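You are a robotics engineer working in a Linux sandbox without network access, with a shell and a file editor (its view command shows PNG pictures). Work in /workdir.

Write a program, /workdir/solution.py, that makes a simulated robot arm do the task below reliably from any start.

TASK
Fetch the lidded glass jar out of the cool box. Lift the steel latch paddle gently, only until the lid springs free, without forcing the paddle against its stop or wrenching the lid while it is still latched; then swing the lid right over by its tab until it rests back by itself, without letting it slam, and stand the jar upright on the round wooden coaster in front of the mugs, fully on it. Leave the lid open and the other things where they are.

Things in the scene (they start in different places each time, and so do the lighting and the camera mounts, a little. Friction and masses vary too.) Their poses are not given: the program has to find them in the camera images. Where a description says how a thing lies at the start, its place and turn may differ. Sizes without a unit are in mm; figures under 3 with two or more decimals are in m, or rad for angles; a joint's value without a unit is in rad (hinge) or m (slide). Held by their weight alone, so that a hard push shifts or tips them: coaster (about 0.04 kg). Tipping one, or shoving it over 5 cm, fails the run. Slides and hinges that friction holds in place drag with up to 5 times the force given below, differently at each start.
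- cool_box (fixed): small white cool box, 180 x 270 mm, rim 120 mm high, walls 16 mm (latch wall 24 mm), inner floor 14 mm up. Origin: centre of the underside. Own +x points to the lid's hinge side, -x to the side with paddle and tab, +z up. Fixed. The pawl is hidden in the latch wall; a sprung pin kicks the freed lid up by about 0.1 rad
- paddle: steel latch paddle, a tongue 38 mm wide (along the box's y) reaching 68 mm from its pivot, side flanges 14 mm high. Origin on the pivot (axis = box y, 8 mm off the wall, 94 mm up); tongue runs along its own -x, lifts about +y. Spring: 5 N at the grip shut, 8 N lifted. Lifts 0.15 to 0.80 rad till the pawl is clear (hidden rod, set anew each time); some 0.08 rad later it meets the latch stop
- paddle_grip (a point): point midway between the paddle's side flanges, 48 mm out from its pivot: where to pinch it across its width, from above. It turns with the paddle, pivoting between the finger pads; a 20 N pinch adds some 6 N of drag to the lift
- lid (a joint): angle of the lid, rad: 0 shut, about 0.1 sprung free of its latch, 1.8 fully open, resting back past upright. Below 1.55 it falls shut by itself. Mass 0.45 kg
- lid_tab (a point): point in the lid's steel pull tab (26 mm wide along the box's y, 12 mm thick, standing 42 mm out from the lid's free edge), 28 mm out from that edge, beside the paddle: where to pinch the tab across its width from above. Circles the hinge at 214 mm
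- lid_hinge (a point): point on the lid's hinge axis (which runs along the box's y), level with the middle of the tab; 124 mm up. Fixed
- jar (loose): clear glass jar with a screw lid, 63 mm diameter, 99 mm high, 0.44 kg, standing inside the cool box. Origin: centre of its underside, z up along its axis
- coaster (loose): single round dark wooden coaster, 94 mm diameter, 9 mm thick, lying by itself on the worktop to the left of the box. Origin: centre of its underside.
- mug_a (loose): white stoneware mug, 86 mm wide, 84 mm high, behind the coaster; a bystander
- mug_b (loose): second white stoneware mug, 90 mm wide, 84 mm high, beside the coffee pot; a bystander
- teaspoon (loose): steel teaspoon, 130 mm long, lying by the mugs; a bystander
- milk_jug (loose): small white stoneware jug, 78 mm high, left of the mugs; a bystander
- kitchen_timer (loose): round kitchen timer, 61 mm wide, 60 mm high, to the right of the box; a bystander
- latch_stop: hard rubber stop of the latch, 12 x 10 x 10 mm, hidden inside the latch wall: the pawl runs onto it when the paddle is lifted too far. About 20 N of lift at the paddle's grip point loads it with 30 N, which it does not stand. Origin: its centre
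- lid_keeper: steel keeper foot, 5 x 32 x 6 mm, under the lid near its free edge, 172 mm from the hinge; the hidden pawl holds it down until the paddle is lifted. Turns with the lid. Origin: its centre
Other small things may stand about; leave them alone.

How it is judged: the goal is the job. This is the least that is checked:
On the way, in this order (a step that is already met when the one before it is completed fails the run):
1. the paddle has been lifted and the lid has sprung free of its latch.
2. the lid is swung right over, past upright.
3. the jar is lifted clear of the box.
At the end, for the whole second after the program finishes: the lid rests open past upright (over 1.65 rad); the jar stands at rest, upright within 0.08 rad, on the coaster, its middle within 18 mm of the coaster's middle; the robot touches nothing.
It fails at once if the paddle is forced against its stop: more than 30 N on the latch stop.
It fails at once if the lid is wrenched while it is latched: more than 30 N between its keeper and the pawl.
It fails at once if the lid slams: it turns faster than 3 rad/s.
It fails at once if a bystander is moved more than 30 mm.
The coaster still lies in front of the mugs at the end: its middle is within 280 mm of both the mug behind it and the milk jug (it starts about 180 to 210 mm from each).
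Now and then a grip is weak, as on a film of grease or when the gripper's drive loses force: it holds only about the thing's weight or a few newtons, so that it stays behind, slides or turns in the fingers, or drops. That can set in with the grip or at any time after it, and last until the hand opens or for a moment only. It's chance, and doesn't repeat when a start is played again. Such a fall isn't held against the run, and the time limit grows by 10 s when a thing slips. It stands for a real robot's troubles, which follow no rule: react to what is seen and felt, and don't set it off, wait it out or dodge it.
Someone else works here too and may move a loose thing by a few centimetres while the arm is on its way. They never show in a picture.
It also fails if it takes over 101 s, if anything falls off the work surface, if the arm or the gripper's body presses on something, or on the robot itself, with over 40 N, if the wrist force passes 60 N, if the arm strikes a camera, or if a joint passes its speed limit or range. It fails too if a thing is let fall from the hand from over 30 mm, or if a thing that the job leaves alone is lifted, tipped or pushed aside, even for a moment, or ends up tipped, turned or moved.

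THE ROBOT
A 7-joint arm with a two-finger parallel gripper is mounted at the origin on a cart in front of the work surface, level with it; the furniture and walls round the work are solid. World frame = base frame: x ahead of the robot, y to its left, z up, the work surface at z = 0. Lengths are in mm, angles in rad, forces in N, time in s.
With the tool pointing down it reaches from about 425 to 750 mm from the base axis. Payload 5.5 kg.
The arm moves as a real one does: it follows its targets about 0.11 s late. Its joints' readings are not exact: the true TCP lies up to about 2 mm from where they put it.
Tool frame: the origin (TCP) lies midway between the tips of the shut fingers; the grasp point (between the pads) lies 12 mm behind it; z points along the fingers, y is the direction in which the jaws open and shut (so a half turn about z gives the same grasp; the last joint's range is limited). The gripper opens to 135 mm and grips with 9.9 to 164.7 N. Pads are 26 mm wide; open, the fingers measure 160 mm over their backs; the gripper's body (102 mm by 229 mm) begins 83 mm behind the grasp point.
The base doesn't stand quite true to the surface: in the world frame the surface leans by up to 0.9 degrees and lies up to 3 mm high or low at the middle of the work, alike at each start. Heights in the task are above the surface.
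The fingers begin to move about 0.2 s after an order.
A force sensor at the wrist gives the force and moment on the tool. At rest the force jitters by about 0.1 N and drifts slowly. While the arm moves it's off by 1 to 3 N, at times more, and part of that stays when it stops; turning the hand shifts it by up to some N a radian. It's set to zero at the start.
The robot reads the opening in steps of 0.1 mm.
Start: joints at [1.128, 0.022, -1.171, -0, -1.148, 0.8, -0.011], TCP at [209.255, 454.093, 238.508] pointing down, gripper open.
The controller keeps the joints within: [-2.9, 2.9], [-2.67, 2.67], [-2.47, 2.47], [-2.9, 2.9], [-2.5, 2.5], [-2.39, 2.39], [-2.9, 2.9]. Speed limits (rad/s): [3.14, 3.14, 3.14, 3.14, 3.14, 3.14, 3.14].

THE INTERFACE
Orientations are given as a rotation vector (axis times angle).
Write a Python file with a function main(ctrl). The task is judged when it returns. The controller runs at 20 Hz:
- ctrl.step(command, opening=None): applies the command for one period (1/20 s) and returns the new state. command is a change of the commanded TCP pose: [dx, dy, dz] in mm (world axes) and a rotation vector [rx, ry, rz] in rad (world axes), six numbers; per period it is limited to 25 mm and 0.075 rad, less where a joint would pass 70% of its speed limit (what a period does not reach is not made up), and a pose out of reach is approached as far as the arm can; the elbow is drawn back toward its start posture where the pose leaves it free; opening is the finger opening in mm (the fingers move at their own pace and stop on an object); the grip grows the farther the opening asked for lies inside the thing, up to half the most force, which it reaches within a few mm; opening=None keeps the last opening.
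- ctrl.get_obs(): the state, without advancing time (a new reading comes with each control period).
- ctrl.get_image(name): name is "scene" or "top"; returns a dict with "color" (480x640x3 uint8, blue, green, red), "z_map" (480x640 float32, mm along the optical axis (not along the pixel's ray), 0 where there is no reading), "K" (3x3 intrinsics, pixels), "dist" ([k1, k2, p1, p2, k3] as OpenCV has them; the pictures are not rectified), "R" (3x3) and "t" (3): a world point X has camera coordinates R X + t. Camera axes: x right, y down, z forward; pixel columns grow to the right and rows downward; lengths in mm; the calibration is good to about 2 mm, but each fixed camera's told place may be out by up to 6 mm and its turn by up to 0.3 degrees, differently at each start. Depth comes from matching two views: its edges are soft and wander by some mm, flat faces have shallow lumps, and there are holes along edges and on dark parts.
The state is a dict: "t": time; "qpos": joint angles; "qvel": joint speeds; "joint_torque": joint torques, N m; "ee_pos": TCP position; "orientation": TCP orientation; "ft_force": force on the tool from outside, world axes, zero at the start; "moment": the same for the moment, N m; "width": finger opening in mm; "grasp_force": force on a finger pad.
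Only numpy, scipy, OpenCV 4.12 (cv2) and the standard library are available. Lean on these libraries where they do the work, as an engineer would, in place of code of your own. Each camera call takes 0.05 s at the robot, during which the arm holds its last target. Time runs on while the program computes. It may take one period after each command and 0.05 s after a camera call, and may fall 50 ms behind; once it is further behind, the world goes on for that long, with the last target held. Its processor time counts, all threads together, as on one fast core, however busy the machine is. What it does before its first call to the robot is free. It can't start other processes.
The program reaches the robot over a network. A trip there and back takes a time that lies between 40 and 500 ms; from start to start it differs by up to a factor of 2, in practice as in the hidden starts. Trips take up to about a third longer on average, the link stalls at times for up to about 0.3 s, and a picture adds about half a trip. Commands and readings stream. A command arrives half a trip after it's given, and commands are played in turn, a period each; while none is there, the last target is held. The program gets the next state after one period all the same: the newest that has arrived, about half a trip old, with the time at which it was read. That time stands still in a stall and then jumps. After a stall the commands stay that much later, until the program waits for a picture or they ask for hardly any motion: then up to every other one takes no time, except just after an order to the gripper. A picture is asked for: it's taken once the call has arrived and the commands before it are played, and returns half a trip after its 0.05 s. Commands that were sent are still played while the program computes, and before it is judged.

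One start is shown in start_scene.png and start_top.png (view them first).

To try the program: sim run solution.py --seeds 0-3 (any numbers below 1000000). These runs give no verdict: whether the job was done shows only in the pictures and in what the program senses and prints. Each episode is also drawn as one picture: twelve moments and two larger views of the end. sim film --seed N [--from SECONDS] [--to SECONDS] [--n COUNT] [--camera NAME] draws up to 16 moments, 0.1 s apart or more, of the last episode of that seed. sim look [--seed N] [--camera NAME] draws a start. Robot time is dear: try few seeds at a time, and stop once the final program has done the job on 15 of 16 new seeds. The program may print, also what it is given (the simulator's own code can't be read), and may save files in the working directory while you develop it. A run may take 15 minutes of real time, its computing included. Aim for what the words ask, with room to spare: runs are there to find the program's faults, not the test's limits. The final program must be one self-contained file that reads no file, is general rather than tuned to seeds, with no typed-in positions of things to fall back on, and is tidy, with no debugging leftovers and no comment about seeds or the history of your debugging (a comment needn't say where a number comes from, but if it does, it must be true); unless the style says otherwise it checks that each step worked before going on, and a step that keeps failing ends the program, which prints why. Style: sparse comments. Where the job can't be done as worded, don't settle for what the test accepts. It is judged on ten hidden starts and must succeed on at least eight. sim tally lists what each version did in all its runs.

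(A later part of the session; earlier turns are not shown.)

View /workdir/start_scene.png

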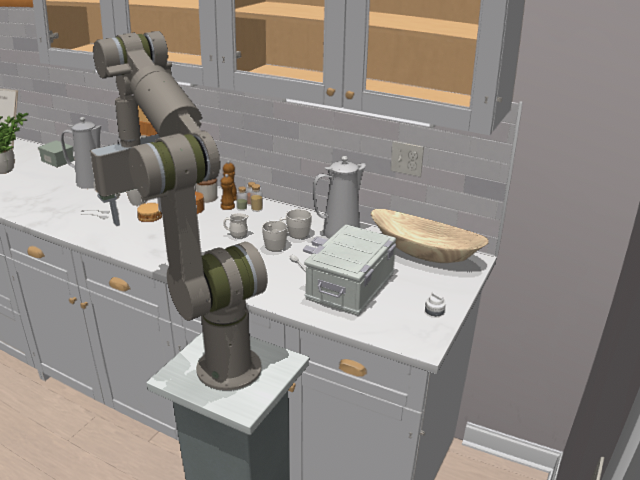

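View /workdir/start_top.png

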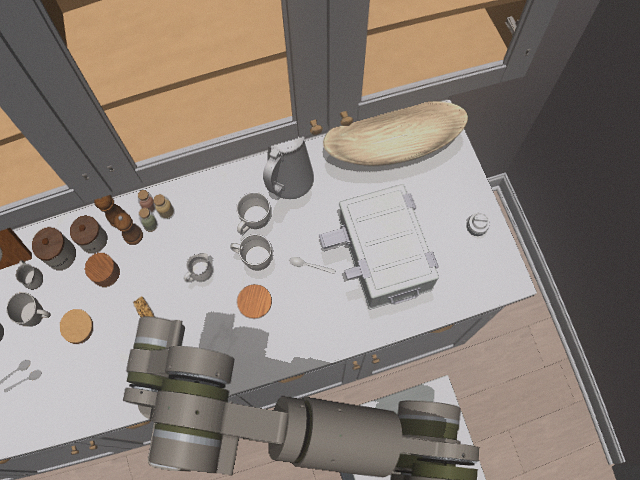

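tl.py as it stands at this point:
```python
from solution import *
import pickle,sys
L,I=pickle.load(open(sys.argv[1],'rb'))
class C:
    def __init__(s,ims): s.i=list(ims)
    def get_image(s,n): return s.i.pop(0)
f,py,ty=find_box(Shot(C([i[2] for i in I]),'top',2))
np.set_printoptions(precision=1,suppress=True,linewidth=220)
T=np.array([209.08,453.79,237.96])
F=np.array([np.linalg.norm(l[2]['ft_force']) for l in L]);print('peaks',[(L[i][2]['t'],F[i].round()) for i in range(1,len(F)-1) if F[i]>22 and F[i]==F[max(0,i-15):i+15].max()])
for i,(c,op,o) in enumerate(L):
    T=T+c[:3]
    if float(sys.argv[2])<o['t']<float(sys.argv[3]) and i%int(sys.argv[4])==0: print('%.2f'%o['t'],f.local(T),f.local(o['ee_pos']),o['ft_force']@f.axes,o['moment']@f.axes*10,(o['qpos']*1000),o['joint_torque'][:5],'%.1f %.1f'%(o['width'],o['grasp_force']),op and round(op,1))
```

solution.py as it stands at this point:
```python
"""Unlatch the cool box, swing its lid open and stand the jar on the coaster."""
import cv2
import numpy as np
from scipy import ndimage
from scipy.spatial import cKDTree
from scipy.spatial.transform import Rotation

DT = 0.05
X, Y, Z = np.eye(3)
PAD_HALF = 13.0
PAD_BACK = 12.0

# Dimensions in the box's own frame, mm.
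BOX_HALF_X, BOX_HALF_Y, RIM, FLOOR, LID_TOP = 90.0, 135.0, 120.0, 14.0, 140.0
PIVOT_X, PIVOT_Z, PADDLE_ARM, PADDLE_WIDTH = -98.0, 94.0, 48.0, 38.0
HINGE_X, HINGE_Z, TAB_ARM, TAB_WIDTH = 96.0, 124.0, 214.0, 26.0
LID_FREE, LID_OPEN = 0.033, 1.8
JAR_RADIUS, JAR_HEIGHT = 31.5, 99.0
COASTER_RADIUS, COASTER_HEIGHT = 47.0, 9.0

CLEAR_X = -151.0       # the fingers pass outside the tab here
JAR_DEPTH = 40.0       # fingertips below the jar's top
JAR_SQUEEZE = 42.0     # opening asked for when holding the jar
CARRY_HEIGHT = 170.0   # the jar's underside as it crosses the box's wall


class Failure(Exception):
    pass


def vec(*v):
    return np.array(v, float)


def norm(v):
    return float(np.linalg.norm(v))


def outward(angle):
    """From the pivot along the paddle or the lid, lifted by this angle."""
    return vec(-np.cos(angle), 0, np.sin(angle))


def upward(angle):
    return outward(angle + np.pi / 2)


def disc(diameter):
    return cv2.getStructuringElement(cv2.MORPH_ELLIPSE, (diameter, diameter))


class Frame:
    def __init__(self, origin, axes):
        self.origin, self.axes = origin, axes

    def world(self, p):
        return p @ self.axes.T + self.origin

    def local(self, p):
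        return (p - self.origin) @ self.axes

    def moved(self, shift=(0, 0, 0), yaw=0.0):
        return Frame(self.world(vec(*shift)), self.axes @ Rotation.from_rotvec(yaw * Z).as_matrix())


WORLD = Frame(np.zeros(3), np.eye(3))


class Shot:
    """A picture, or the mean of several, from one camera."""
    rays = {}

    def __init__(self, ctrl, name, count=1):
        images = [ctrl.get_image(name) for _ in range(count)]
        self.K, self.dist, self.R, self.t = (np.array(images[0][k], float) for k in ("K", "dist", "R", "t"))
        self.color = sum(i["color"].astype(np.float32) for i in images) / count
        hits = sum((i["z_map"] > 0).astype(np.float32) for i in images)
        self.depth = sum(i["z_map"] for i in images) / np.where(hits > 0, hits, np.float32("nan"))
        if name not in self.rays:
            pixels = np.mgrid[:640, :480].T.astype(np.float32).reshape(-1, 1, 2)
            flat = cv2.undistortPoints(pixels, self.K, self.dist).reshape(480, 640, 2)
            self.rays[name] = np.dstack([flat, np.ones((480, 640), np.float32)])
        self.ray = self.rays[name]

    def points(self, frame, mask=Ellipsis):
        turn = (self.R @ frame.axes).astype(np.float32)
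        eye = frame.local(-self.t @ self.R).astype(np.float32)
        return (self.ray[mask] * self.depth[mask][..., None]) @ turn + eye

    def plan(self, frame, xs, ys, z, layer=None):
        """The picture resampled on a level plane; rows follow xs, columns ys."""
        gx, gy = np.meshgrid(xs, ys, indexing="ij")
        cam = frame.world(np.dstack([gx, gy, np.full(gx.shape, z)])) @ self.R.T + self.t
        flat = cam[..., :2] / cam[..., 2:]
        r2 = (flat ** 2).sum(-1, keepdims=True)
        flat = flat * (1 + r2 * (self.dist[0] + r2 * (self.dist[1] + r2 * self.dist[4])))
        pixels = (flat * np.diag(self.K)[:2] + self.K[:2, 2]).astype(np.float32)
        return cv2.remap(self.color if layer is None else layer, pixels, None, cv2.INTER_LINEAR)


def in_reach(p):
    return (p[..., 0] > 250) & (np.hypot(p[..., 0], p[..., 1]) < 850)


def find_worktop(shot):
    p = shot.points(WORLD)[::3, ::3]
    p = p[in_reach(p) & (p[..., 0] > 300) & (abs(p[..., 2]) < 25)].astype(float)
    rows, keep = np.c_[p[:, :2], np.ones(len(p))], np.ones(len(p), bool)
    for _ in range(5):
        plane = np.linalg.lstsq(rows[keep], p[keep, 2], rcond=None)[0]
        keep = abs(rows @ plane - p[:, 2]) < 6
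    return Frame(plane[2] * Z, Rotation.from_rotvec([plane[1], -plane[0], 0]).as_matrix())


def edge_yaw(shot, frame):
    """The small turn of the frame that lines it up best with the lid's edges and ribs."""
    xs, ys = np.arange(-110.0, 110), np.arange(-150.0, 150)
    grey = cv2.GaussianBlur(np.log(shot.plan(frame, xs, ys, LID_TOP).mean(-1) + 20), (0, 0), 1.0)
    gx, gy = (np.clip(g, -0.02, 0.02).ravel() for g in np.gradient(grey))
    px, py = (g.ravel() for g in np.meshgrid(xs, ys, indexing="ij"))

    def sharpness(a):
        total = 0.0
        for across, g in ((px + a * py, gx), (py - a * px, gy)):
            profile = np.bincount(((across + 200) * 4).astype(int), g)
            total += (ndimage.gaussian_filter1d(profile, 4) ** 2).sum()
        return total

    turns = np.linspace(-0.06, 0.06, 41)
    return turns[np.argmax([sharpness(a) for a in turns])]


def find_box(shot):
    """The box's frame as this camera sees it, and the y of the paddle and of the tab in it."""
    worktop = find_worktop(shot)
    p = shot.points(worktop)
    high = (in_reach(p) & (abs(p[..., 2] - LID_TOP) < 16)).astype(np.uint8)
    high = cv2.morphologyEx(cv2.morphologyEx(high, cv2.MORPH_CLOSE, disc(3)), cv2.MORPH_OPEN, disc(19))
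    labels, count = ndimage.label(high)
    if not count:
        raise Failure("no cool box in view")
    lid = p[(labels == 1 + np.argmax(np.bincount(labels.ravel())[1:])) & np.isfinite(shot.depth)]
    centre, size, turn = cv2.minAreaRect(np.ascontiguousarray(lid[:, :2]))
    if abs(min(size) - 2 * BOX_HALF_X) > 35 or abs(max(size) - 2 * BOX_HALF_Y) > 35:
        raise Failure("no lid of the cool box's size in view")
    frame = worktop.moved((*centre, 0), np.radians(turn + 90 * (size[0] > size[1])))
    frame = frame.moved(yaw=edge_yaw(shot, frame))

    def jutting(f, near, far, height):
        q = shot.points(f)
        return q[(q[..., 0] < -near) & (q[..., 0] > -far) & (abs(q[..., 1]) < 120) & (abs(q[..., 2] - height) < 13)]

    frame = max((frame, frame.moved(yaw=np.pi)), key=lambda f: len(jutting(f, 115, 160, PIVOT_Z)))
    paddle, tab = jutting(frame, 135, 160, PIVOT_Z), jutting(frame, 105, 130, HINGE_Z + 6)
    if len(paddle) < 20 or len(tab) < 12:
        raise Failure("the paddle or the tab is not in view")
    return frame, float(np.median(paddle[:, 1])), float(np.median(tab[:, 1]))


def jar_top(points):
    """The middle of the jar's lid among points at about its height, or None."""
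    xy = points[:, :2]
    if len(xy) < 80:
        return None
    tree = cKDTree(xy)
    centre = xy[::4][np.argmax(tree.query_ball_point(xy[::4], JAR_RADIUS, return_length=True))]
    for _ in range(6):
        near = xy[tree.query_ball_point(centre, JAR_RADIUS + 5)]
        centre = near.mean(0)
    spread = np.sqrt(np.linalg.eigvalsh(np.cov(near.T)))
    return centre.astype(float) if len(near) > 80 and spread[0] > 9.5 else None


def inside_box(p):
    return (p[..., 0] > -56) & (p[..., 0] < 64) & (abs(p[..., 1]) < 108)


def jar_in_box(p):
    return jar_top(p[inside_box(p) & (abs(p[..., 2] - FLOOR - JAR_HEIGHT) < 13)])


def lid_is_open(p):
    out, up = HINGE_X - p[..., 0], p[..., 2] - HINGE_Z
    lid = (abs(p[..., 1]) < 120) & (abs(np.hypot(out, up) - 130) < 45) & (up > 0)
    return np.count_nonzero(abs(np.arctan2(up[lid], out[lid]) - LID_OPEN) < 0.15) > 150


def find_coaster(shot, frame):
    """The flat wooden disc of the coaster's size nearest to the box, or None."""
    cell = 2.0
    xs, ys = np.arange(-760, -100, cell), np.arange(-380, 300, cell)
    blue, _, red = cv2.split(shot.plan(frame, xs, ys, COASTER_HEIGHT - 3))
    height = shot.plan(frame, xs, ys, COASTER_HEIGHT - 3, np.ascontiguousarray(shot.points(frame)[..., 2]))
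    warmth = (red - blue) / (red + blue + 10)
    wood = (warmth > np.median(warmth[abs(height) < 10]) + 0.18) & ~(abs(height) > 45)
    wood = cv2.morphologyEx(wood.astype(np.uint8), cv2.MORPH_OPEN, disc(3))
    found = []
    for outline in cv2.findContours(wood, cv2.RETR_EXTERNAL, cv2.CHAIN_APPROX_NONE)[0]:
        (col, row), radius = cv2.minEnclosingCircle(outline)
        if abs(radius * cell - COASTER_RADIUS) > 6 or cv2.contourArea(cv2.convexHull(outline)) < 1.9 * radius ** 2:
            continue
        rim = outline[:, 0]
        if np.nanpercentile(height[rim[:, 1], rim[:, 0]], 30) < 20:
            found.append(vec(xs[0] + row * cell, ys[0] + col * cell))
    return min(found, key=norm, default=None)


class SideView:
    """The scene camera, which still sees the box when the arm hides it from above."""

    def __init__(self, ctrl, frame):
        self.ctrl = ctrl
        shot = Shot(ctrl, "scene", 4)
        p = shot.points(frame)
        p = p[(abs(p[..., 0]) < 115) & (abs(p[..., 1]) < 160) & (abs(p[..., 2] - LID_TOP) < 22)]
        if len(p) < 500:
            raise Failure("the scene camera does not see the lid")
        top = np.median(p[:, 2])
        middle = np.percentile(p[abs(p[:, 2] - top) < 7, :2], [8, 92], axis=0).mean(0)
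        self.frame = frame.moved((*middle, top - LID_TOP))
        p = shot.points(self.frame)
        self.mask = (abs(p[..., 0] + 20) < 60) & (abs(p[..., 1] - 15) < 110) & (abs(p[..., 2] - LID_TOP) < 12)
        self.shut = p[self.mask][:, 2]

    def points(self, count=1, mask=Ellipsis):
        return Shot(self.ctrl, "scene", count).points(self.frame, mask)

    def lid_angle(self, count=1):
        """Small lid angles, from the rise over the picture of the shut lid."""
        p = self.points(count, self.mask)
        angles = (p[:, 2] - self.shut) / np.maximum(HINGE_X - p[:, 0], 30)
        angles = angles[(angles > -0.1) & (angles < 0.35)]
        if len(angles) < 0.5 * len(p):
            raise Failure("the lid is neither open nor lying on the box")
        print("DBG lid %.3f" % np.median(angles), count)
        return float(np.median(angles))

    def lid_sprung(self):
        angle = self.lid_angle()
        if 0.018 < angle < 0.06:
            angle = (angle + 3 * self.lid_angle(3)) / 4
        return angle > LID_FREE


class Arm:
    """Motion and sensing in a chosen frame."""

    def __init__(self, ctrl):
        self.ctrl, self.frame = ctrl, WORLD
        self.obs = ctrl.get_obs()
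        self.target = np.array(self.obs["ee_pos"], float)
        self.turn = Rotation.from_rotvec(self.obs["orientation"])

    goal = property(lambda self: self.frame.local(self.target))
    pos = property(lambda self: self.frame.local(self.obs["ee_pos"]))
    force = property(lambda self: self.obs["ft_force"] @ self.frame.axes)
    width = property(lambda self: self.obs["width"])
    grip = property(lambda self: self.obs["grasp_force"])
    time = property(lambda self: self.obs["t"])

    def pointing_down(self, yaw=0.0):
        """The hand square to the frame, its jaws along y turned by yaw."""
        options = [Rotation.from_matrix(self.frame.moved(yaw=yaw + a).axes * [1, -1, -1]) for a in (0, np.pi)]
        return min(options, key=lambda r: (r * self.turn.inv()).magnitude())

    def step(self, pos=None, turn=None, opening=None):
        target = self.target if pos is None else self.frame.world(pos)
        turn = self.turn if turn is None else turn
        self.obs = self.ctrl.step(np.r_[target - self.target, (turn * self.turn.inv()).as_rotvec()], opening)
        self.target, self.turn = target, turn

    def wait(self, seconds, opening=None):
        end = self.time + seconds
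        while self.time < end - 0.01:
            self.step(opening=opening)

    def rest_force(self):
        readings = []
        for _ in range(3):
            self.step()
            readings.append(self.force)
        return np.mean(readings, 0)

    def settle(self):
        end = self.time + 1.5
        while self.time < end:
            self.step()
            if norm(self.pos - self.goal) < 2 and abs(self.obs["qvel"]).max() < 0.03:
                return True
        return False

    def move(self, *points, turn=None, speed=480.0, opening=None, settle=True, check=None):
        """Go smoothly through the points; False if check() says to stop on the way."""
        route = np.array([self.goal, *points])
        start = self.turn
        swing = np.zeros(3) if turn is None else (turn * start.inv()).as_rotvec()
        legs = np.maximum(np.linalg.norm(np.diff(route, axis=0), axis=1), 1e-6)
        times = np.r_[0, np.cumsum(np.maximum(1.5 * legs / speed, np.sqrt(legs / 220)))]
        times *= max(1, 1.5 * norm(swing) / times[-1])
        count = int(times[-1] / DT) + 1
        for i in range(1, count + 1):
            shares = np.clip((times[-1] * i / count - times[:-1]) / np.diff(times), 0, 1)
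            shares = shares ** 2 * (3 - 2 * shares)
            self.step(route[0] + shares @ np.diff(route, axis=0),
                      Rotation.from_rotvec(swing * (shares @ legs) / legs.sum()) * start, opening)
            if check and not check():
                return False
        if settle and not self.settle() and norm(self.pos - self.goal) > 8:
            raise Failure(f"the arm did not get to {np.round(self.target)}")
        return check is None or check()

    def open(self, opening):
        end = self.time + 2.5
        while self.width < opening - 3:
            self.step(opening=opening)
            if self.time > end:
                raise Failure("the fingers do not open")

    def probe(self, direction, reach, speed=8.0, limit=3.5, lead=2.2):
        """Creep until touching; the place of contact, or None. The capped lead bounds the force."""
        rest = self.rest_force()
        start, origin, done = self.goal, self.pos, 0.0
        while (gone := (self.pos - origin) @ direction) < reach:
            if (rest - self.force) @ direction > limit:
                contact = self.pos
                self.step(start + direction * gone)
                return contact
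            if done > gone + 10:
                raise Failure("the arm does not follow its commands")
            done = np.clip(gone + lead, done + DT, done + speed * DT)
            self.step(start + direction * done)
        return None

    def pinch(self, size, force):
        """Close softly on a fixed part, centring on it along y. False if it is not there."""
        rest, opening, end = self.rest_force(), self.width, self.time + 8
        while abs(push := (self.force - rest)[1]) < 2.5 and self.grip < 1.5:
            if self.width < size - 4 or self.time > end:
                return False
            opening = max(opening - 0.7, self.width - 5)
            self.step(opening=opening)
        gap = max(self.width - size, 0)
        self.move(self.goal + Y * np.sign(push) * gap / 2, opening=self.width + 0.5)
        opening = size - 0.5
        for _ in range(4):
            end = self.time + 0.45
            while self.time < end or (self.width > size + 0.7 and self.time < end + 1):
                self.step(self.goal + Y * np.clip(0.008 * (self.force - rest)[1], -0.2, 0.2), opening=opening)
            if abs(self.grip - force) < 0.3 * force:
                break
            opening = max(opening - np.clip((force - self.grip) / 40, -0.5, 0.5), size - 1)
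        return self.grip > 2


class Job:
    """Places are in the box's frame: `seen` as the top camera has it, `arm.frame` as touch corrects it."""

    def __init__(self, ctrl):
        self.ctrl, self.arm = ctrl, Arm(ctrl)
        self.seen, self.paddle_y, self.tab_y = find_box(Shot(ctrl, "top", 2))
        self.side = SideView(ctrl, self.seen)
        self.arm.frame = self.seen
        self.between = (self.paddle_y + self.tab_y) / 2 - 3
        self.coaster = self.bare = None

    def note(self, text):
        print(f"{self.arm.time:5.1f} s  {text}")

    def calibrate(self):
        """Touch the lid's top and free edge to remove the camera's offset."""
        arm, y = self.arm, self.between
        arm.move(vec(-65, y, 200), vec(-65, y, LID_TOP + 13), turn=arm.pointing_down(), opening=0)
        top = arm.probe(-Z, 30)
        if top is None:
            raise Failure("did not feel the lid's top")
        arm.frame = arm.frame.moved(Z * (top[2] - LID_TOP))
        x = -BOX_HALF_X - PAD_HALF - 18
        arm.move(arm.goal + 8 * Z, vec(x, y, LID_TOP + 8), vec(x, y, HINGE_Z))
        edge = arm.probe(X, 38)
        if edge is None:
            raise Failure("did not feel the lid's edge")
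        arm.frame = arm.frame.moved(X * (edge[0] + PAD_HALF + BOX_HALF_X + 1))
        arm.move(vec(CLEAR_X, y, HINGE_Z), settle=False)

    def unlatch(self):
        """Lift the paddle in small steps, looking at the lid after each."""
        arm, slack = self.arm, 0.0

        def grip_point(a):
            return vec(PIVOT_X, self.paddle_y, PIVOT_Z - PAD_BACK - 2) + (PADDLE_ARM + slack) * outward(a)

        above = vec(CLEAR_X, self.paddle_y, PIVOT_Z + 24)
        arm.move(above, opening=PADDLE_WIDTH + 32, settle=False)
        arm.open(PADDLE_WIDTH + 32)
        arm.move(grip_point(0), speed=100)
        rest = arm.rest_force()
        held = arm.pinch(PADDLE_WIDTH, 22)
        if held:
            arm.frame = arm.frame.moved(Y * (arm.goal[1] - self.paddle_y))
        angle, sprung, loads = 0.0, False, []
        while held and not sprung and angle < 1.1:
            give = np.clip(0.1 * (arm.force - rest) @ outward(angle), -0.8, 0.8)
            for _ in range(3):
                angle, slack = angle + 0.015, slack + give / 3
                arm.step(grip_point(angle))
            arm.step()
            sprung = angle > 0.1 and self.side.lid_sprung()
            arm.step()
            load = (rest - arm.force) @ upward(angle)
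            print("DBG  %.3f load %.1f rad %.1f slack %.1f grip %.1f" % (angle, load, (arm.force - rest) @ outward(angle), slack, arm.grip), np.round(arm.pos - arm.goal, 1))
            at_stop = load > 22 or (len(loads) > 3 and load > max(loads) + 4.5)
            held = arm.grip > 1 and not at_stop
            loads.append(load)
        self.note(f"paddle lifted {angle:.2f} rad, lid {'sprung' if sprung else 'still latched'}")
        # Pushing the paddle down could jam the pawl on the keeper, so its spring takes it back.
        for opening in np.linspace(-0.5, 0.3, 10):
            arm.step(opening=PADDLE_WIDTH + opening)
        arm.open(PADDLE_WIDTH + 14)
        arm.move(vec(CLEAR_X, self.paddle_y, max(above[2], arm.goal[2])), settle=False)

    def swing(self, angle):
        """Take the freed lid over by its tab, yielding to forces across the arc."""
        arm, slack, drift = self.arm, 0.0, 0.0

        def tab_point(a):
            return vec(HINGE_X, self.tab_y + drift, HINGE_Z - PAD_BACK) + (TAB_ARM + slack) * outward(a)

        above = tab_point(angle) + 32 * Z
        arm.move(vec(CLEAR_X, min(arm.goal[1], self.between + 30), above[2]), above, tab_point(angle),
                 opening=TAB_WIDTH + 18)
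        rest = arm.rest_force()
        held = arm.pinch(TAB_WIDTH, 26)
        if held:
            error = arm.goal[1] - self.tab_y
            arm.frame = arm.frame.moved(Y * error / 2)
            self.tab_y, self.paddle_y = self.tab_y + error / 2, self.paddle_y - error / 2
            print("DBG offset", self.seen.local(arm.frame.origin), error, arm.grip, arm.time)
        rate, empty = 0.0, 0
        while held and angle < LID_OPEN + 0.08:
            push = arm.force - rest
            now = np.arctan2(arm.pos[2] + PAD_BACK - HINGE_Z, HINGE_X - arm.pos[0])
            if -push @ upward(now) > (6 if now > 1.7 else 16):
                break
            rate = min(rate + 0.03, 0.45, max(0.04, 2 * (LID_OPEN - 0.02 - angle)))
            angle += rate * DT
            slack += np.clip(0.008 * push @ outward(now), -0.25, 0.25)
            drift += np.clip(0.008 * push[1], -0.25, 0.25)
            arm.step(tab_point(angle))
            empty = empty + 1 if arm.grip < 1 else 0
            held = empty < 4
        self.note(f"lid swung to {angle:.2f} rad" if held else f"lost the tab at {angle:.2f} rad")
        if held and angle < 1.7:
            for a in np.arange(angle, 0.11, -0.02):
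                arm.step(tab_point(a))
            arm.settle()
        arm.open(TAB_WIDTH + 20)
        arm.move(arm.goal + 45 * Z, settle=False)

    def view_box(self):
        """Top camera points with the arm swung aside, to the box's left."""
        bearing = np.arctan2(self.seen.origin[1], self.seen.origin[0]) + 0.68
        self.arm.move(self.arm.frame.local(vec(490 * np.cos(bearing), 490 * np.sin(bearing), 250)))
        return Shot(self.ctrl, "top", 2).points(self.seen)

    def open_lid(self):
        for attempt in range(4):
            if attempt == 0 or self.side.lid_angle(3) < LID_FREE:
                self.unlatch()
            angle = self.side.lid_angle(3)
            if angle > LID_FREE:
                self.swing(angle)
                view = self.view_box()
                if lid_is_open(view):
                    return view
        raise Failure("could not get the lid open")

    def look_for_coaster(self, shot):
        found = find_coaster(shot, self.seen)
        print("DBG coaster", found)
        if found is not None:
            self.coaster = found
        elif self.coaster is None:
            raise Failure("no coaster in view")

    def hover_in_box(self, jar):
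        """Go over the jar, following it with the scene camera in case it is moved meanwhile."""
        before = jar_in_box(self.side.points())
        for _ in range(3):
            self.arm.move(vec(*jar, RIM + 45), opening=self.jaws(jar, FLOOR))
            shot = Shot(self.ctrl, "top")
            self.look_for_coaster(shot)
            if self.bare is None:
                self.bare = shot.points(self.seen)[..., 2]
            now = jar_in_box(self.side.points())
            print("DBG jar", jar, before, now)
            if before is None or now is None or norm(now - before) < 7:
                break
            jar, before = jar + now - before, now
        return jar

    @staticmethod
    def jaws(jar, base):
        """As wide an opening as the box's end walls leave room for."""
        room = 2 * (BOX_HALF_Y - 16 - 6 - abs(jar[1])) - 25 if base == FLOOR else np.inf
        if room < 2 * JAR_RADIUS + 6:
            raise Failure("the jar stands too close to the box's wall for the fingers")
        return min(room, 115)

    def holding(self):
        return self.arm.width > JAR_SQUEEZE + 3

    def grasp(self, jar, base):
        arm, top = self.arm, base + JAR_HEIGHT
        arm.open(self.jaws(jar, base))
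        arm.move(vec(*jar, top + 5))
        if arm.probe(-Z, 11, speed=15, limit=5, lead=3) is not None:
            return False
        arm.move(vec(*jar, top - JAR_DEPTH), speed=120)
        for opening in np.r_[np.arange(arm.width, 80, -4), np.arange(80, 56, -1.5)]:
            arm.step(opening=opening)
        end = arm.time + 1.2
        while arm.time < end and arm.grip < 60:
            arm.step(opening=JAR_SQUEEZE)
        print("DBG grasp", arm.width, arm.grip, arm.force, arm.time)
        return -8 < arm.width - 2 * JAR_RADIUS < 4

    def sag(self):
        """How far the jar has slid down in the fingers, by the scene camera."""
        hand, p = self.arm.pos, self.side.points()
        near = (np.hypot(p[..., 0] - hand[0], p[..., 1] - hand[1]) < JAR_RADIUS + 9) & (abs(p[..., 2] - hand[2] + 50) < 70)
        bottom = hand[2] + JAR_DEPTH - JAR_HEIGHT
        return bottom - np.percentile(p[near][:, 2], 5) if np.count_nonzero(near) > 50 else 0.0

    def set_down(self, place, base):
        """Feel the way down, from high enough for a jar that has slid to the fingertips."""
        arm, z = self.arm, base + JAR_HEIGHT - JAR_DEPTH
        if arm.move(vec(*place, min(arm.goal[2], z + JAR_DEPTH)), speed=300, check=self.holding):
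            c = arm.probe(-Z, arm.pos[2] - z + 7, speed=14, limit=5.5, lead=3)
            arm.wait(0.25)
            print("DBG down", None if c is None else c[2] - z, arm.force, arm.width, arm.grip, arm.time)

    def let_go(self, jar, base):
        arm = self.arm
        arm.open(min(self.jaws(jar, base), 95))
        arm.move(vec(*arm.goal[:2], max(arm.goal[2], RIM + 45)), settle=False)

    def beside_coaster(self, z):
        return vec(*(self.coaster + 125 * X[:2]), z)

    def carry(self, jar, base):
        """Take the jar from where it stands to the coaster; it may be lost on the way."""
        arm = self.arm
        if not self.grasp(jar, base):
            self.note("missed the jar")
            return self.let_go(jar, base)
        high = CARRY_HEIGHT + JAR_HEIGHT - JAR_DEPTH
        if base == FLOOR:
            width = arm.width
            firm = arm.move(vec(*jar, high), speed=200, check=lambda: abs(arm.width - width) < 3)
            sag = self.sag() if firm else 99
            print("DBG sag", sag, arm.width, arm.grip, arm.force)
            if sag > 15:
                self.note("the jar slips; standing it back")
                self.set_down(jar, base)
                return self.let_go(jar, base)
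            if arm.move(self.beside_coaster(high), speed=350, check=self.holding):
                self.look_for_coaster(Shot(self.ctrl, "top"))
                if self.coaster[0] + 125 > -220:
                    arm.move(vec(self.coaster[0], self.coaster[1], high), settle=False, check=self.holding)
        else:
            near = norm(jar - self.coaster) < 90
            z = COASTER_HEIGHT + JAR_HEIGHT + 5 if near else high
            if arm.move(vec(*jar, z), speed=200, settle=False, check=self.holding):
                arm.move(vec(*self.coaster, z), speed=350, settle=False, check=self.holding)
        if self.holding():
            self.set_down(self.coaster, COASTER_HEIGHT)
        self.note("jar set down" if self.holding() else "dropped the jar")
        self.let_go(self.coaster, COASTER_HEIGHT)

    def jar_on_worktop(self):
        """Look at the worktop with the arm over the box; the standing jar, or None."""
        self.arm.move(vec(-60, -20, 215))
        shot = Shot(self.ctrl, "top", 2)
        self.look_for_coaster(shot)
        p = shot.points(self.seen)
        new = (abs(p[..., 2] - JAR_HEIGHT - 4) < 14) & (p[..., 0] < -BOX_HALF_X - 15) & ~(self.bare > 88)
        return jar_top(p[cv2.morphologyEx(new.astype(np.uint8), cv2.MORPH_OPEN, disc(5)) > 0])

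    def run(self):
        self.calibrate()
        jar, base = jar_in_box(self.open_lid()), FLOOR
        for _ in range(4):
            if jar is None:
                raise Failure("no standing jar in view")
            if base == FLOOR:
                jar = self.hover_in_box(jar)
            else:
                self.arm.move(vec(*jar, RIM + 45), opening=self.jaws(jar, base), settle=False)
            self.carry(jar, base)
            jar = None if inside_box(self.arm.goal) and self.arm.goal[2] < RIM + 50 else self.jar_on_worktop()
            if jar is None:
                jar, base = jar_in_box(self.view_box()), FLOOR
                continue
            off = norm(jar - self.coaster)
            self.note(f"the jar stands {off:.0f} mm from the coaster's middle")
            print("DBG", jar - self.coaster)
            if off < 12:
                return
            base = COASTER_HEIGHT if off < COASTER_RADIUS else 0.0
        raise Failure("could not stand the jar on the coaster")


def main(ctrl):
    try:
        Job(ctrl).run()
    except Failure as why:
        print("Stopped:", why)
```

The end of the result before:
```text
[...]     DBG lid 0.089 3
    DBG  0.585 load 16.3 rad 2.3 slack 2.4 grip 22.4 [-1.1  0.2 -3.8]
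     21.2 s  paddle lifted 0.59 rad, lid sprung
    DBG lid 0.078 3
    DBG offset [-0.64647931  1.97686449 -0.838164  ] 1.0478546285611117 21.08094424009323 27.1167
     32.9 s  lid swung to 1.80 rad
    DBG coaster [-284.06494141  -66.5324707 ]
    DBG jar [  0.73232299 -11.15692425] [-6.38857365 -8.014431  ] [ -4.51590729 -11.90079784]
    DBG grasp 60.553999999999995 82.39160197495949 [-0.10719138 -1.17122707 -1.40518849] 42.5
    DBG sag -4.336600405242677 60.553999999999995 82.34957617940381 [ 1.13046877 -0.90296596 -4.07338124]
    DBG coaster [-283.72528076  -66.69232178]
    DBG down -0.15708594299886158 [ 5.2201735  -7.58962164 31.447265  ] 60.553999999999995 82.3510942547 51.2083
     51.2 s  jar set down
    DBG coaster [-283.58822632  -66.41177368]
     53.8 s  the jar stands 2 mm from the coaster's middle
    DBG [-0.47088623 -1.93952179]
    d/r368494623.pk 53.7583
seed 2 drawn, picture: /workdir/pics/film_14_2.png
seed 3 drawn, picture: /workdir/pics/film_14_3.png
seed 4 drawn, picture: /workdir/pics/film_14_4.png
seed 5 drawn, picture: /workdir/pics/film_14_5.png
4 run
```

```bash
cd /workdir; cat > iv.py <<'E'
from solution import *
import pickle,sys
L,I=pickle.load(open(sys.argv[1],'rb'))
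o=[]
for t,n,im in I[6:]:
    c=im['color'][150:380,150:500] if n=='top' else im['color'][130:360,200:550]
    c=cv2.resize(c,None,fx=1.4,fy=1.4,interpolation=cv2.INTER_CUBIC);cv2.putText(c,'%.1f'%t,(5,20),0,.7,(0,0,255),2);o.append(c)
o=o[-12:]
while len(o)%4:o.append(o[0]*0)
cv2.imwrite('a.png',np.vstack([np.hstack(o[i:i+4]) for i in range(0,len(o),4)]))
E
python3 iv.py d/r365806460.pk; sed -i "s/o\['moment'\]@f.axes\*10,(o\['qpos'\]\*1000),o\['joint_torque'\]\[:5\],//" tl.py; python3 tl.py d/r365806460.pk 45.5 50.5 3;python3 tl.py d/r356664046.pk 1 3 2
```

View /workdir/a.png

```text
peaks [(30.475, np.float64(24.0)), (31.9833, np.float64(24.0))]
45.96 [  9.9  10.5 225.5] [ 10.3  10.9 226.1] [-0.7 -0.  -3.1] 60.1 81.9 None
46.11 [ -3.5   5.4 225.5] [ 10.3  11.  226.1] [ 0.6  0.4 -4.6] 59.7 82.3 None
46.27 [-30.3  -4.8 225.5] [  3.1   7.7 225.8] [ 1.7  1.5 -5.1] 59.7 82.4 None
46.42 [-67.1 -18.8 225.5] [-19.7  -2.1 225.8] [ 1.4  0.1 -4.4] 59.7 82.4 None
46.56 [-110.9  -35.5  225.5] [-49.7 -13.2 226.1] [ 1.6  0.1 -6.3] 59.7 82.3 None
46.71 [-158.5  -53.6  225.5] [-89.6 -28.4 226.2] [ 1.3  0.3 -4.2] 59.7 82.3 None
46.86 [-206.6  -71.9  225.5] [-135.4  -45.8  226.3] [ 0.8 -0.7 -4.3] 59.7 82.3 None
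47.02 [-252.   -89.2  225.5] [-185.9  -65.1  226.4] [-0.1  1.1 -4.4] 59.7 82.3 None
47.17 [-291.5 -104.2  225.5] [-232.2  -83.6  226.6] [-1.3 -1.3 -6.1] 59.7 82.3 None
47.31 [-322.  -115.8  225.5] [-270.5 -101.9  225.7] [-0.6 -0.4 -5.4] 59.7 82.3 None
47.47 [-340.2 -122.8  225.5] [-308.3 -113.7  225.6] [-1.3  0.1 -4.2] 59.7 82.4 None
47.62 [-343.9 -124.2  225.5] [-332.  -122.9  225.6] [-1.2 -1.  -4.9] 59.7 82.3 None
47.77 [-343.9 -124.2  225.5] [-342.6 -125.2  225.9] [-1.4 -0.7 -4.3] 59.7 82.3 None
48.13 [-348.2 -124.2  221.4] [-343.9 -124.2  226. ] [-0.5  0.2 -4.6] 59.7 82.3 None
48.28 [-367.5 -124.2  202.7] [-345.4 -124.3  225. ] [ 1.2  0.2 -3.7] 59.7 82.4 None
48.42 [-396.1 -124.2  175.1] [-357.8 -124.7  215.9] [ 1.  -0.4 -1.9] 59.7 82.3 None
48.58 [-426.9 -124.2  145.2] [-384.1 -123.7  190.1] [ 0.2  0.9 -4.6] 59.7 82.3 None
48.73 [-453.2 -124.2  119.8] [-416.  -124.1  158.5] [-1.1 -0.7 -5.2] 59.7 82.4 None
48.88 [-467.8 -124.2  105.6] [-443.6 -124.7  130.6] [-1.2  0.2 -5.2] 59.7 82.4 None
49.03 [-468.9 -124.2  104.5] [-461.  -126.8  108.6] [-1.8 -0.2 -5.5] 59.7 82.4 None
49.18 [-468.9 -124.2  104.5] [-467.5 -126.4  103. ] [-0.8  0.  -4.8] 59.7 82.4 None
49.33 [-468.9 -124.2  104.5] [-468.9 -125.1  104.4] [-0.6  0.  -4.6] 59.7 82.3 None
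49.48 [-468.9 -124.2  103.8] [-468.8 -124.1  104.9] [-0.1  0.1 -5.1] 59.7 82.3 None
49.62 [-468.9 -124.2  101.8] [-469.  -123.9  105. ] [-0.1  0.  -4.8] 59.7 82.3 None
49.78 [-468.9 -124.2  101.6] [-470. -123.  105.] [-0.4 -0.1 -4.9] 59.7 82.3 None
49.93 [-468.9 -124.2  101.5] [-470.8 -122.3  105.1] [-0.2 -0.1 -3.7] 59.7 82.3 None
50.08 [-468.9 -124.2  101.3] [-470.8 -122.3  104.4] [-0.4 -0.1 -3.7] 59.7 82.4 None
50.23 [-468.9 -124.2  100.3] [-470.  -123.   103.1] [-0.2  0.5 -4.3] 59.7 82.3 None
50.38 [-468.9 -124.2   99.2] [-469.5 -123.5  101.9] [-0.6 -0.  -4.1] 59.7 82.4 None
peaks [(28.9667, np.float64(24.0)), (48.7333, np.float64(32.0))]
1.14 [-577.1 -257.5  246.5] [-578.2 -258.1  246.6] [ 0.1  0.  -0.1] 135.2 0.0 0
1.25 [-568.4 -253.2  245.8] [-578.2 -258.1  246.6] [-0.1  0.1 -0.1] 135.2 0.0 0
1.35 [-552.1 -245.1  244.3] [-577.1 -256.6  247.2] [-0.9 -1.   0.4] 135.2 0.0 0
1.45 [-529.1 -233.7  242.2] [-568.5 -251.7  247.3] [-1.  -0.1  0. ] 128.4 0.0 0
1.55 [-500.3 -219.5  239.6] [-551.7 -243.4  245.8] [ 0.  -0.6 -0.6] 110.0 0.0 0
1.65 [-466.9 -202.9  236.5] [-528.4 -231.7  243.7] [-1.1 -1.5  0. ] 90.0 0.0 0
1.75 [-429.9 -184.5  233.2] [-499.5 -217.2  241.2] [ 0.  -0.   0.6] 69.9 0.0 0
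1.85 [-390.2 -164.8  229.5] [-466.1 -200.4  238.3] [ 0.8 -0.7 -0.1] 49.7 0.0 0
1.95 [-348.8 -144.3  225.8] [-429.3 -181.9  235. ] [ 1.6  0.1 -0.3] 29.5 0.0 0
2.05 [-306.7 -123.5  222. ] [-389.9 -162.1  231.4] [-0.5 -1.8 -0.6] 9.3 0.0 0
2.15 [-265.1 -102.8  218.2] [-349.2 -141.5  227.7] [-0.4 -1.2  0.4] 1.1 0.0 0
2.25 [-224.7  -82.8  214.5] [-307.1 -121.   224. ] [-0.1  0.7 -1. ] 0.4 0.0 0
2.35 [-186.8  -64.   211.1] [-264.4 -103.3  221.2] [-0.7 -0.1  0.6] 0.4 0.0 0
2.45 [-152.2  -46.8  207.9] [-224.6  -84.9  215.6] [ 0.7 -1.3 -0.3] 0.4 0.0 0
2.55 [-122.   -31.9  205.2] [-187.6  -64.5  212. ] [ 0.7 -1.5  0. ] 0.4 0.0 0
2.65 [-97.2 -19.6 202.9] [-153.6  -44.9  209. ] [ 0.   1.2 -2. ] 0.4 0.0 0
2.75 [-78.8 -10.4 201.3] [-123.8  -30.3  206.4] [ 0.8  0.3 -0.5] 0.4 0.0 0
2.84 [-67.8  -5.  200.3] [-101.3  -19.2  204.3] [0.9 0.6 0. ] 0.4 0.0 0
2.95 [-65.   -3.6 199.7] [-81.7  -9.5 202.5] [ 1.1 -0.6 -1.2] 0.4 0.0 0
```

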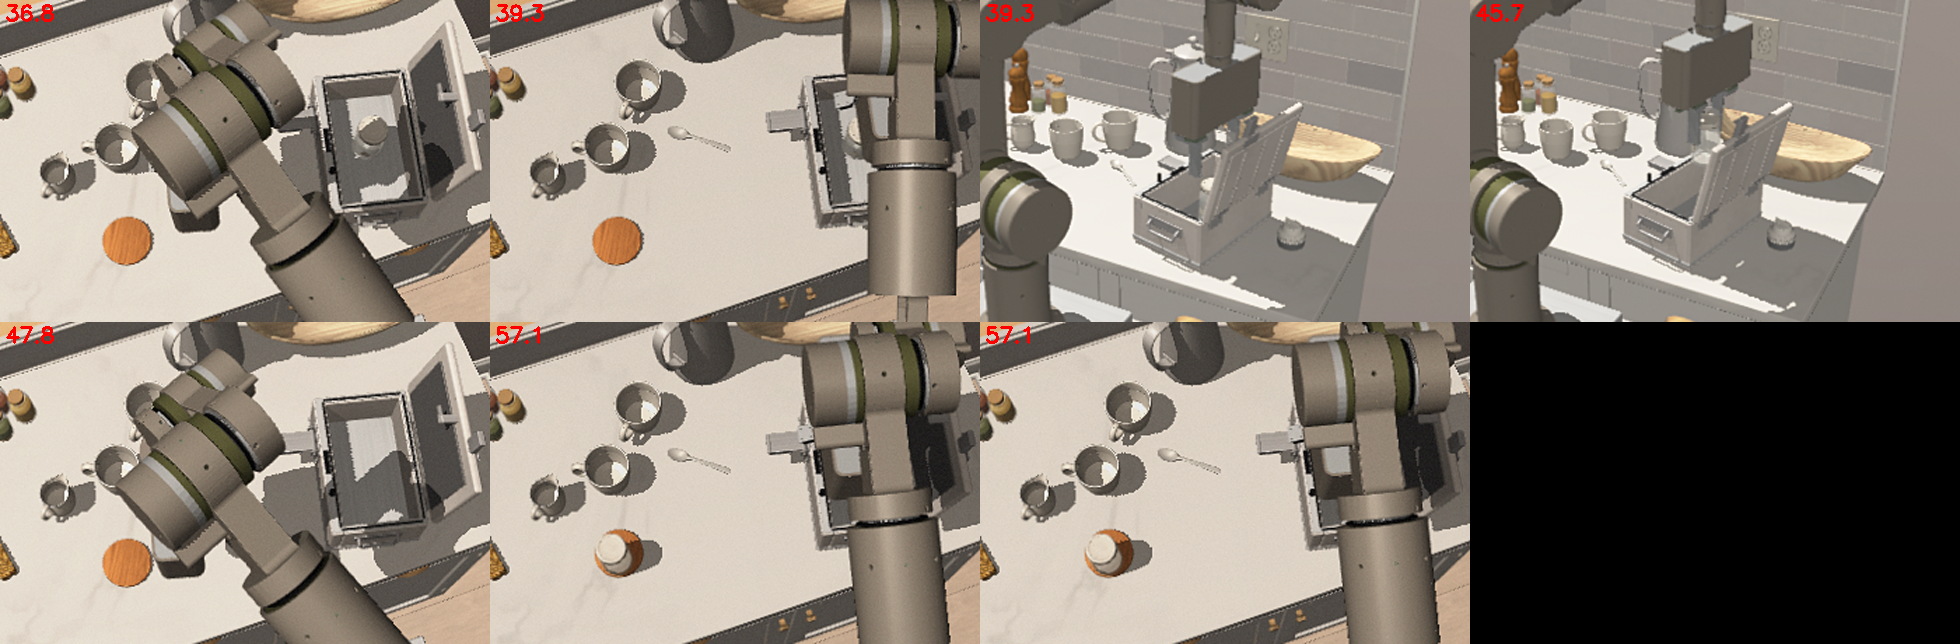

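```bash
cd /workdir; python3 - <<'E'
s=open('solution.py').read()
def rep(a,b):
    global s
    assert s.count(a)==1,a
    s=s.replace(a,b)
def between(a,b,new):
    global s
    i=s.index(a);j=s.index(b,i);s=s[:i]+new+s[j:]
between('def find_coaster','class SideView','''def find_coaster(shot, frame, last=None):
    """The flat wooden disc nearest to the box; near its last place, part of its rim will do."""
    cell, level = 2.0, COASTER_HEIGHT - 3
    if last is None:
        xs, ys, needed = np.arange(-760, -100, cell), np.arange(-380, 300, cell), 0.6
    else:
        xs, ys, needed = *(c + np.arange(-130, 130, cell) for c in last), 0.22
    blue, _, red = cv2.split(shot.plan(frame, xs, ys, level))
    height = shot.plan(frame, xs, ys, level, np.ascontiguousarray(shot.points(frame)[..., 2]))
    warmth = (red - blue) / (red + blue + 10)
    wood = np.clip((warmth - np.nanmedian(warmth[abs(height) < 12]) - 0.1) / 0.16, 0, 1) * ~(abs(height) > 60)
    beyond = np.hypot(*np.mgrid[-28:29, -28:29]) * cell - COASTER_RADIUS
    inner, outer = (beyond > -5) & (beyond < 0), (beyond > 0) & (beyond < 5)
    match = cv2.filter2D(wood, -1, inner / inner.sum() - 2 * outer / outer.sum(), borderType=cv2.BORDER_CONSTANT)
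    peaks = np.argwhere((match > needed) & (match == ndimage.maximum_filter(match, 41)))
    found = []
    for row, col in peaks[((peaks >= 28) & (peaks < np.array(match.shape) - 28)).all(1)]:
        window = np.s_[row - 28:row + 29, col - 28:col + 29]
        if np.nanpercentile(height[window][inner & (wood[window] > 0.5)], 25) < 19:
            best = ndimage.center_of_mass(np.maximum(match[window] - 0.8 * match[row, col], 0))
            found.append(vec(xs[row], ys[col]) + cell * (vec(*best) - 28))
    return min(found, key=lambda c: norm(c if last is None else c - last), default=None)


''')
between('    def look_for_coaster','    @staticmethod','''    def look_for_coaster(self, shot):
        found = find_coaster(shot, self.seen, self.coaster)
        print("DBG coaster", found)
        if found is not None:
            self.coaster = found
        return found is not None

    def hover_in_box(self, jar):
        """Go over the jar; False if the scene camera sees that it was moved meanwhile."""
        before = jar_in_box(self.side.points())
        self.arm.move(vec(*jar, HOVER), opening=self.jaws(jar, FLOOR))
        if self.coaster is None:
            shot = Shot(self.ctrl, "top")
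            self.bare = shot.points(self.seen)[..., 2]
            if not self.look_for_coaster(shot):
                raise Failure("no coaster in view")
        now = jar_in_box(self.side.points())
        print("DBG jar", jar, before, now)
        return before is None or now is None or norm(now - before) < 10

''')
between('    def set_down','    def jar_on_worktop','''    def set_down(self, place, base):
        """Feel the way down, from high enough for a jar that has slid to the fingertips."""
        arm, z = self.arm, base + JAR_HEIGHT - JAR_DEPTH
        if arm.move(vec(*place, min(arm.goal[2], z + JAR_DEPTH)), speed=300, check=self.holding):
            c = arm.probe(-Z, arm.pos[2] - z - 8, speed=16, limit=5.5, lead=3)
            if c is None:
                c = arm.probe(-Z, 15, speed=6, limit=5, lead=2)
            arm.wait(0.25)
            print("DBG down", None if c is None else c[2] - z, arm.force, arm.width, arm.grip, arm.time)

    def let_go(self, opening):
        self.arm.open(min(opening, 95))
        self.arm.move(vec(*self.arm.goal[:2], max(self.arm.goal[2], HOVER)), settle=False)

    def lift(self, jar, base):
        """Take the jar up; if it slides in the fingers, stand it back."""
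        arm = self.arm
        if self.grasp(jar, base):
            width = arm.width
            near = base != FLOOR and norm(jar - self.coaster) < 90
            firm = arm.move(vec(*jar, LOW if near else HIGH), speed=200, check=lambda: abs(arm.width - width) < 3)
            if firm and (base != FLOOR or self.sag() < 15):
                return True
            self.note("the jar slips; standing it back")
            self.set_down(jar, base)
        else:
            self.note("missed the jar")
        self.let_go(self.jaws(jar, base))
        return False

    def deliver(self):
        """Carry the jar to the coaster, with a last look at it from close by."""
        arm = self.arm
        beside = vec(min(self.coaster[0] + 95, -215), self.coaster[1], LOW)
        route = [beside]
        if arm.goal[2] > LOW + 1:
            route.insert(0, vec(-215, np.clip(beside[1], -60, 0), HIGH))
        if arm.move(*route, speed=350, check=self.holding):
            self.look_for_coaster(Shot(self.ctrl, "top"))
            self.set_down(self.coaster, COASTER_HEIGHT)
        self.note("jar set down" if self.holding() else "dropped the jar")
        self.let_go(95)

''')
between('    def jar_on_worktop','def main','''    def jar_on_worktop(self):
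        """With the arm over the box: the jar standing on the worktop, or None."""
        self.arm.move(vec(-60, -20, 215))
        shot = Shot(self.ctrl, "top", 2)
        if not self.look_for_coaster(shot):
            raise Failure("lost sight of the coaster")
        p = shot.points(self.seen)
        new = (abs(p[..., 2] - JAR_HEIGHT - 4) < 14) & (p[..., 0] < -BOX_HALF_X - 15) & ~(self.bare > 88)
        return jar_top(p[cv2.morphologyEx(new.astype(np.uint8), cv2.MORPH_OPEN, disc(5)) > 0])

    def run(self):
        self.calibrate()
        jar, base = jar_in_box(self.open_lid()), FLOOR
        for _ in range(5):
            if jar is None:
                raise Failure("no standing jar in view")
            if base != FLOOR:
                self.arm.move(vec(*jar, HOVER), opening=self.jaws(jar, base), settle=False)
            lifted = (base != FLOOR or self.hover_in_box(jar)) and self.lift(jar, base)
            if lifted:
                self.deliver()
            jar = self.jar_on_worktop() if lifted or base != FLOOR else None
            if jar is None:
                jar, base = jar_in_box(self.view_box()), FLOOR
                continue
            off = norm(jar - self.coaster)
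            self.note(f"the jar stands {off:.0f} mm from the coaster's middle")
            print("DBG", jar - self.coaster)
            if off < 11:
                return
            base = COASTER_HEIGHT if off < COASTER_RADIUS else 0.0
        raise Failure("could not stand the jar on the coaster")


''')
rep("CARRY_HEIGHT = 170.0   # the jar's underside as it crosses the box's wall\n","""HOVER = 165.0          # fingertips' height over a standing jar,
HIGH = 230.0           # when carrying it over the box's wall,
LOW = 112.0            # and when carrying it over the worktop
""")
rep("        return bottom - np.percentile","        print('DBG sag', np.count_nonzero(near), bottom - np.percentile(p[near][:, 2], 5))\n        return bottom - np.percentile")
rep('''            print("DBG  %.3f load %.1f rad %.1f slack %.1f grip %.1f" % (angle, load, (arm.force - rest) @ outward(angle), slack, arm.grip), np.round(arm.pos - arm.goal, 1))\n''','')
rep('''        print("DBG lid %.3f" % np.median(angles), count)\n''','''        if np.median(angles) > 0.018: print("DBG lid %.3f" % np.median(angles), count)\n''')
rep('''        # Pushing the paddle''','''        print("DBG loads", np.round(loads).astype(int), arm.grip)\n        # Pushing the paddle''')
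open('solution.py','w').write(s)
E
cat > t3.py <<'E'
from solution import *
import pickle,glob,time
np.set_printoptions(precision=1,suppress=True)
class C:
    def __init__(s,ims): s.i=list(ims)
    def get_image(s,n): return s.i.pop(0)
for fn in sorted(glob.glob('d/r*')):
    L,I=pickle.load(open(fn,'rb'))
    f,_,_=find_box(Shot(C([i[2] for i in I]),'top',2));print(fn)
    T=[(t,Shot(C([im]),'top')) for t,n,im in I if n=='top']
    ref=next((c for t,s in T[::-1] if (c:=find_coaster(s,f)) is not None),None)
    for t,s in T:
        t0=time.time();print('  ',t,find_coaster(s,f),find_coaster(s,f,ref),round(time.time()-t0,3))
E
python3 t3.py
```

```text
d/r356664046.pk
   0 [-349.   32.] [-349.5   32. ] 0.048
   0 [-349.   32.] [-349.5   32. ] 0.048
   34.475 None [-371.5   20. ] 0.05
   34.475 None [-371.5   20. ] 0.052
   36.5333 [-371.5   20.3] [-371.5   20.3] 0.051
   44.0 [-371.5   20.3] [-371.5   20.3] 0.046
   51.5833 [-371.5   20. ] [-371.5   20. ] 0.045
   51.5833 [-371.5   20. ] [-371.5   20. ] 0.043
d/r360239805.pk
   0 [-369.6  -50. ] [-369.7  -50. ] 0.043
   0 [-369.6  -50. ] [-369.7  -50. ] 0.043
   35.8167 None [-369.8  -50. ] 0.041
   35.8167 None [-369.8  -50. ] 0.045
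   38.125 [-369.6  -50. ] [-369.7  -50. ] 0.047
   45.8667 [-369.6  -50. ] [-369.7  -50. ] 0.041
   53.45 [-369.7  -50. ] [-369.7  -50. ] 0.04
   53.45 [-369.7  -50. ] [-369.7  -50. ] 0.046
d/r365806460.pk
   0 [-470.  -121.4] [-470.1 -120.9] 0.045
   0 [-470.  -121.3] [-470.  -120.8] 0.049
   36.825 [-470.  -121.4] [-470.  -120.8] 0.047
   36.825 [-470.  -121.4] [-470.  -120.8] 0.046
   39.275 [-470.  -121.4] [-470.  -120.9] 0.046
   47.8083 [-470.  -121.4] [-470.  -120.8] 0.042
   57.1333 [-465.1 -102.8] [-465.1 -102.8] 0.042
   57.1333 [-465.1 -102.8] [-465.1 -102.8] 0.048
d/r368494623.pk
   0 [-284.   -66.2] [-284.   -66.3] 0.043
   0 [-284.   -66.2] [-284.   -66.3] 0.045
   35.7083 None None 0.04
   35.7083 None None 0.039
   38.0083 [-284.   -66.3] [-284.   -66.3] 0.04
   45.2667 None [-284.   -66.6] 0.04
   53.7583 None [-284.   -66.7] 0.041
   53.7583 None [-284.   -66.6] 0.04
d/r669118489.pk
   0 [-284.9   10. ] [-284.9    9.9] 0.041
   0 [-284.9   10. ] [-284.9    9.9] 0.041
   43.1 [-284.9   10. ] [-284.9    9.9] 0.047
   43.1 [-284.9    9.9] [-284.9    9.9] 0.045
   45.4833 None None 0.04
   45.4833 None None 0.04
d/r82340625.pk
   0 [-349.   32.] [-349.4   32. ] 0.042
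   0 [-349.   32.] [-349.4   32. ] 0.043
   46.0 None [-371.5   19.6] 0.042
   46.0 None [-371.5   19.6] 0.042
   49.325 [-371.5   20.3] [-371.5   20.3] 0.041
   62.0167 [-371.5   20.3] [-371.5   20.3] 0.04
   73.0583 [-371.6   20. ] [-371.5   20. ] 0.04
   73.0583 [-371.5   20. ] [-371.5   20. ] 0.04
```

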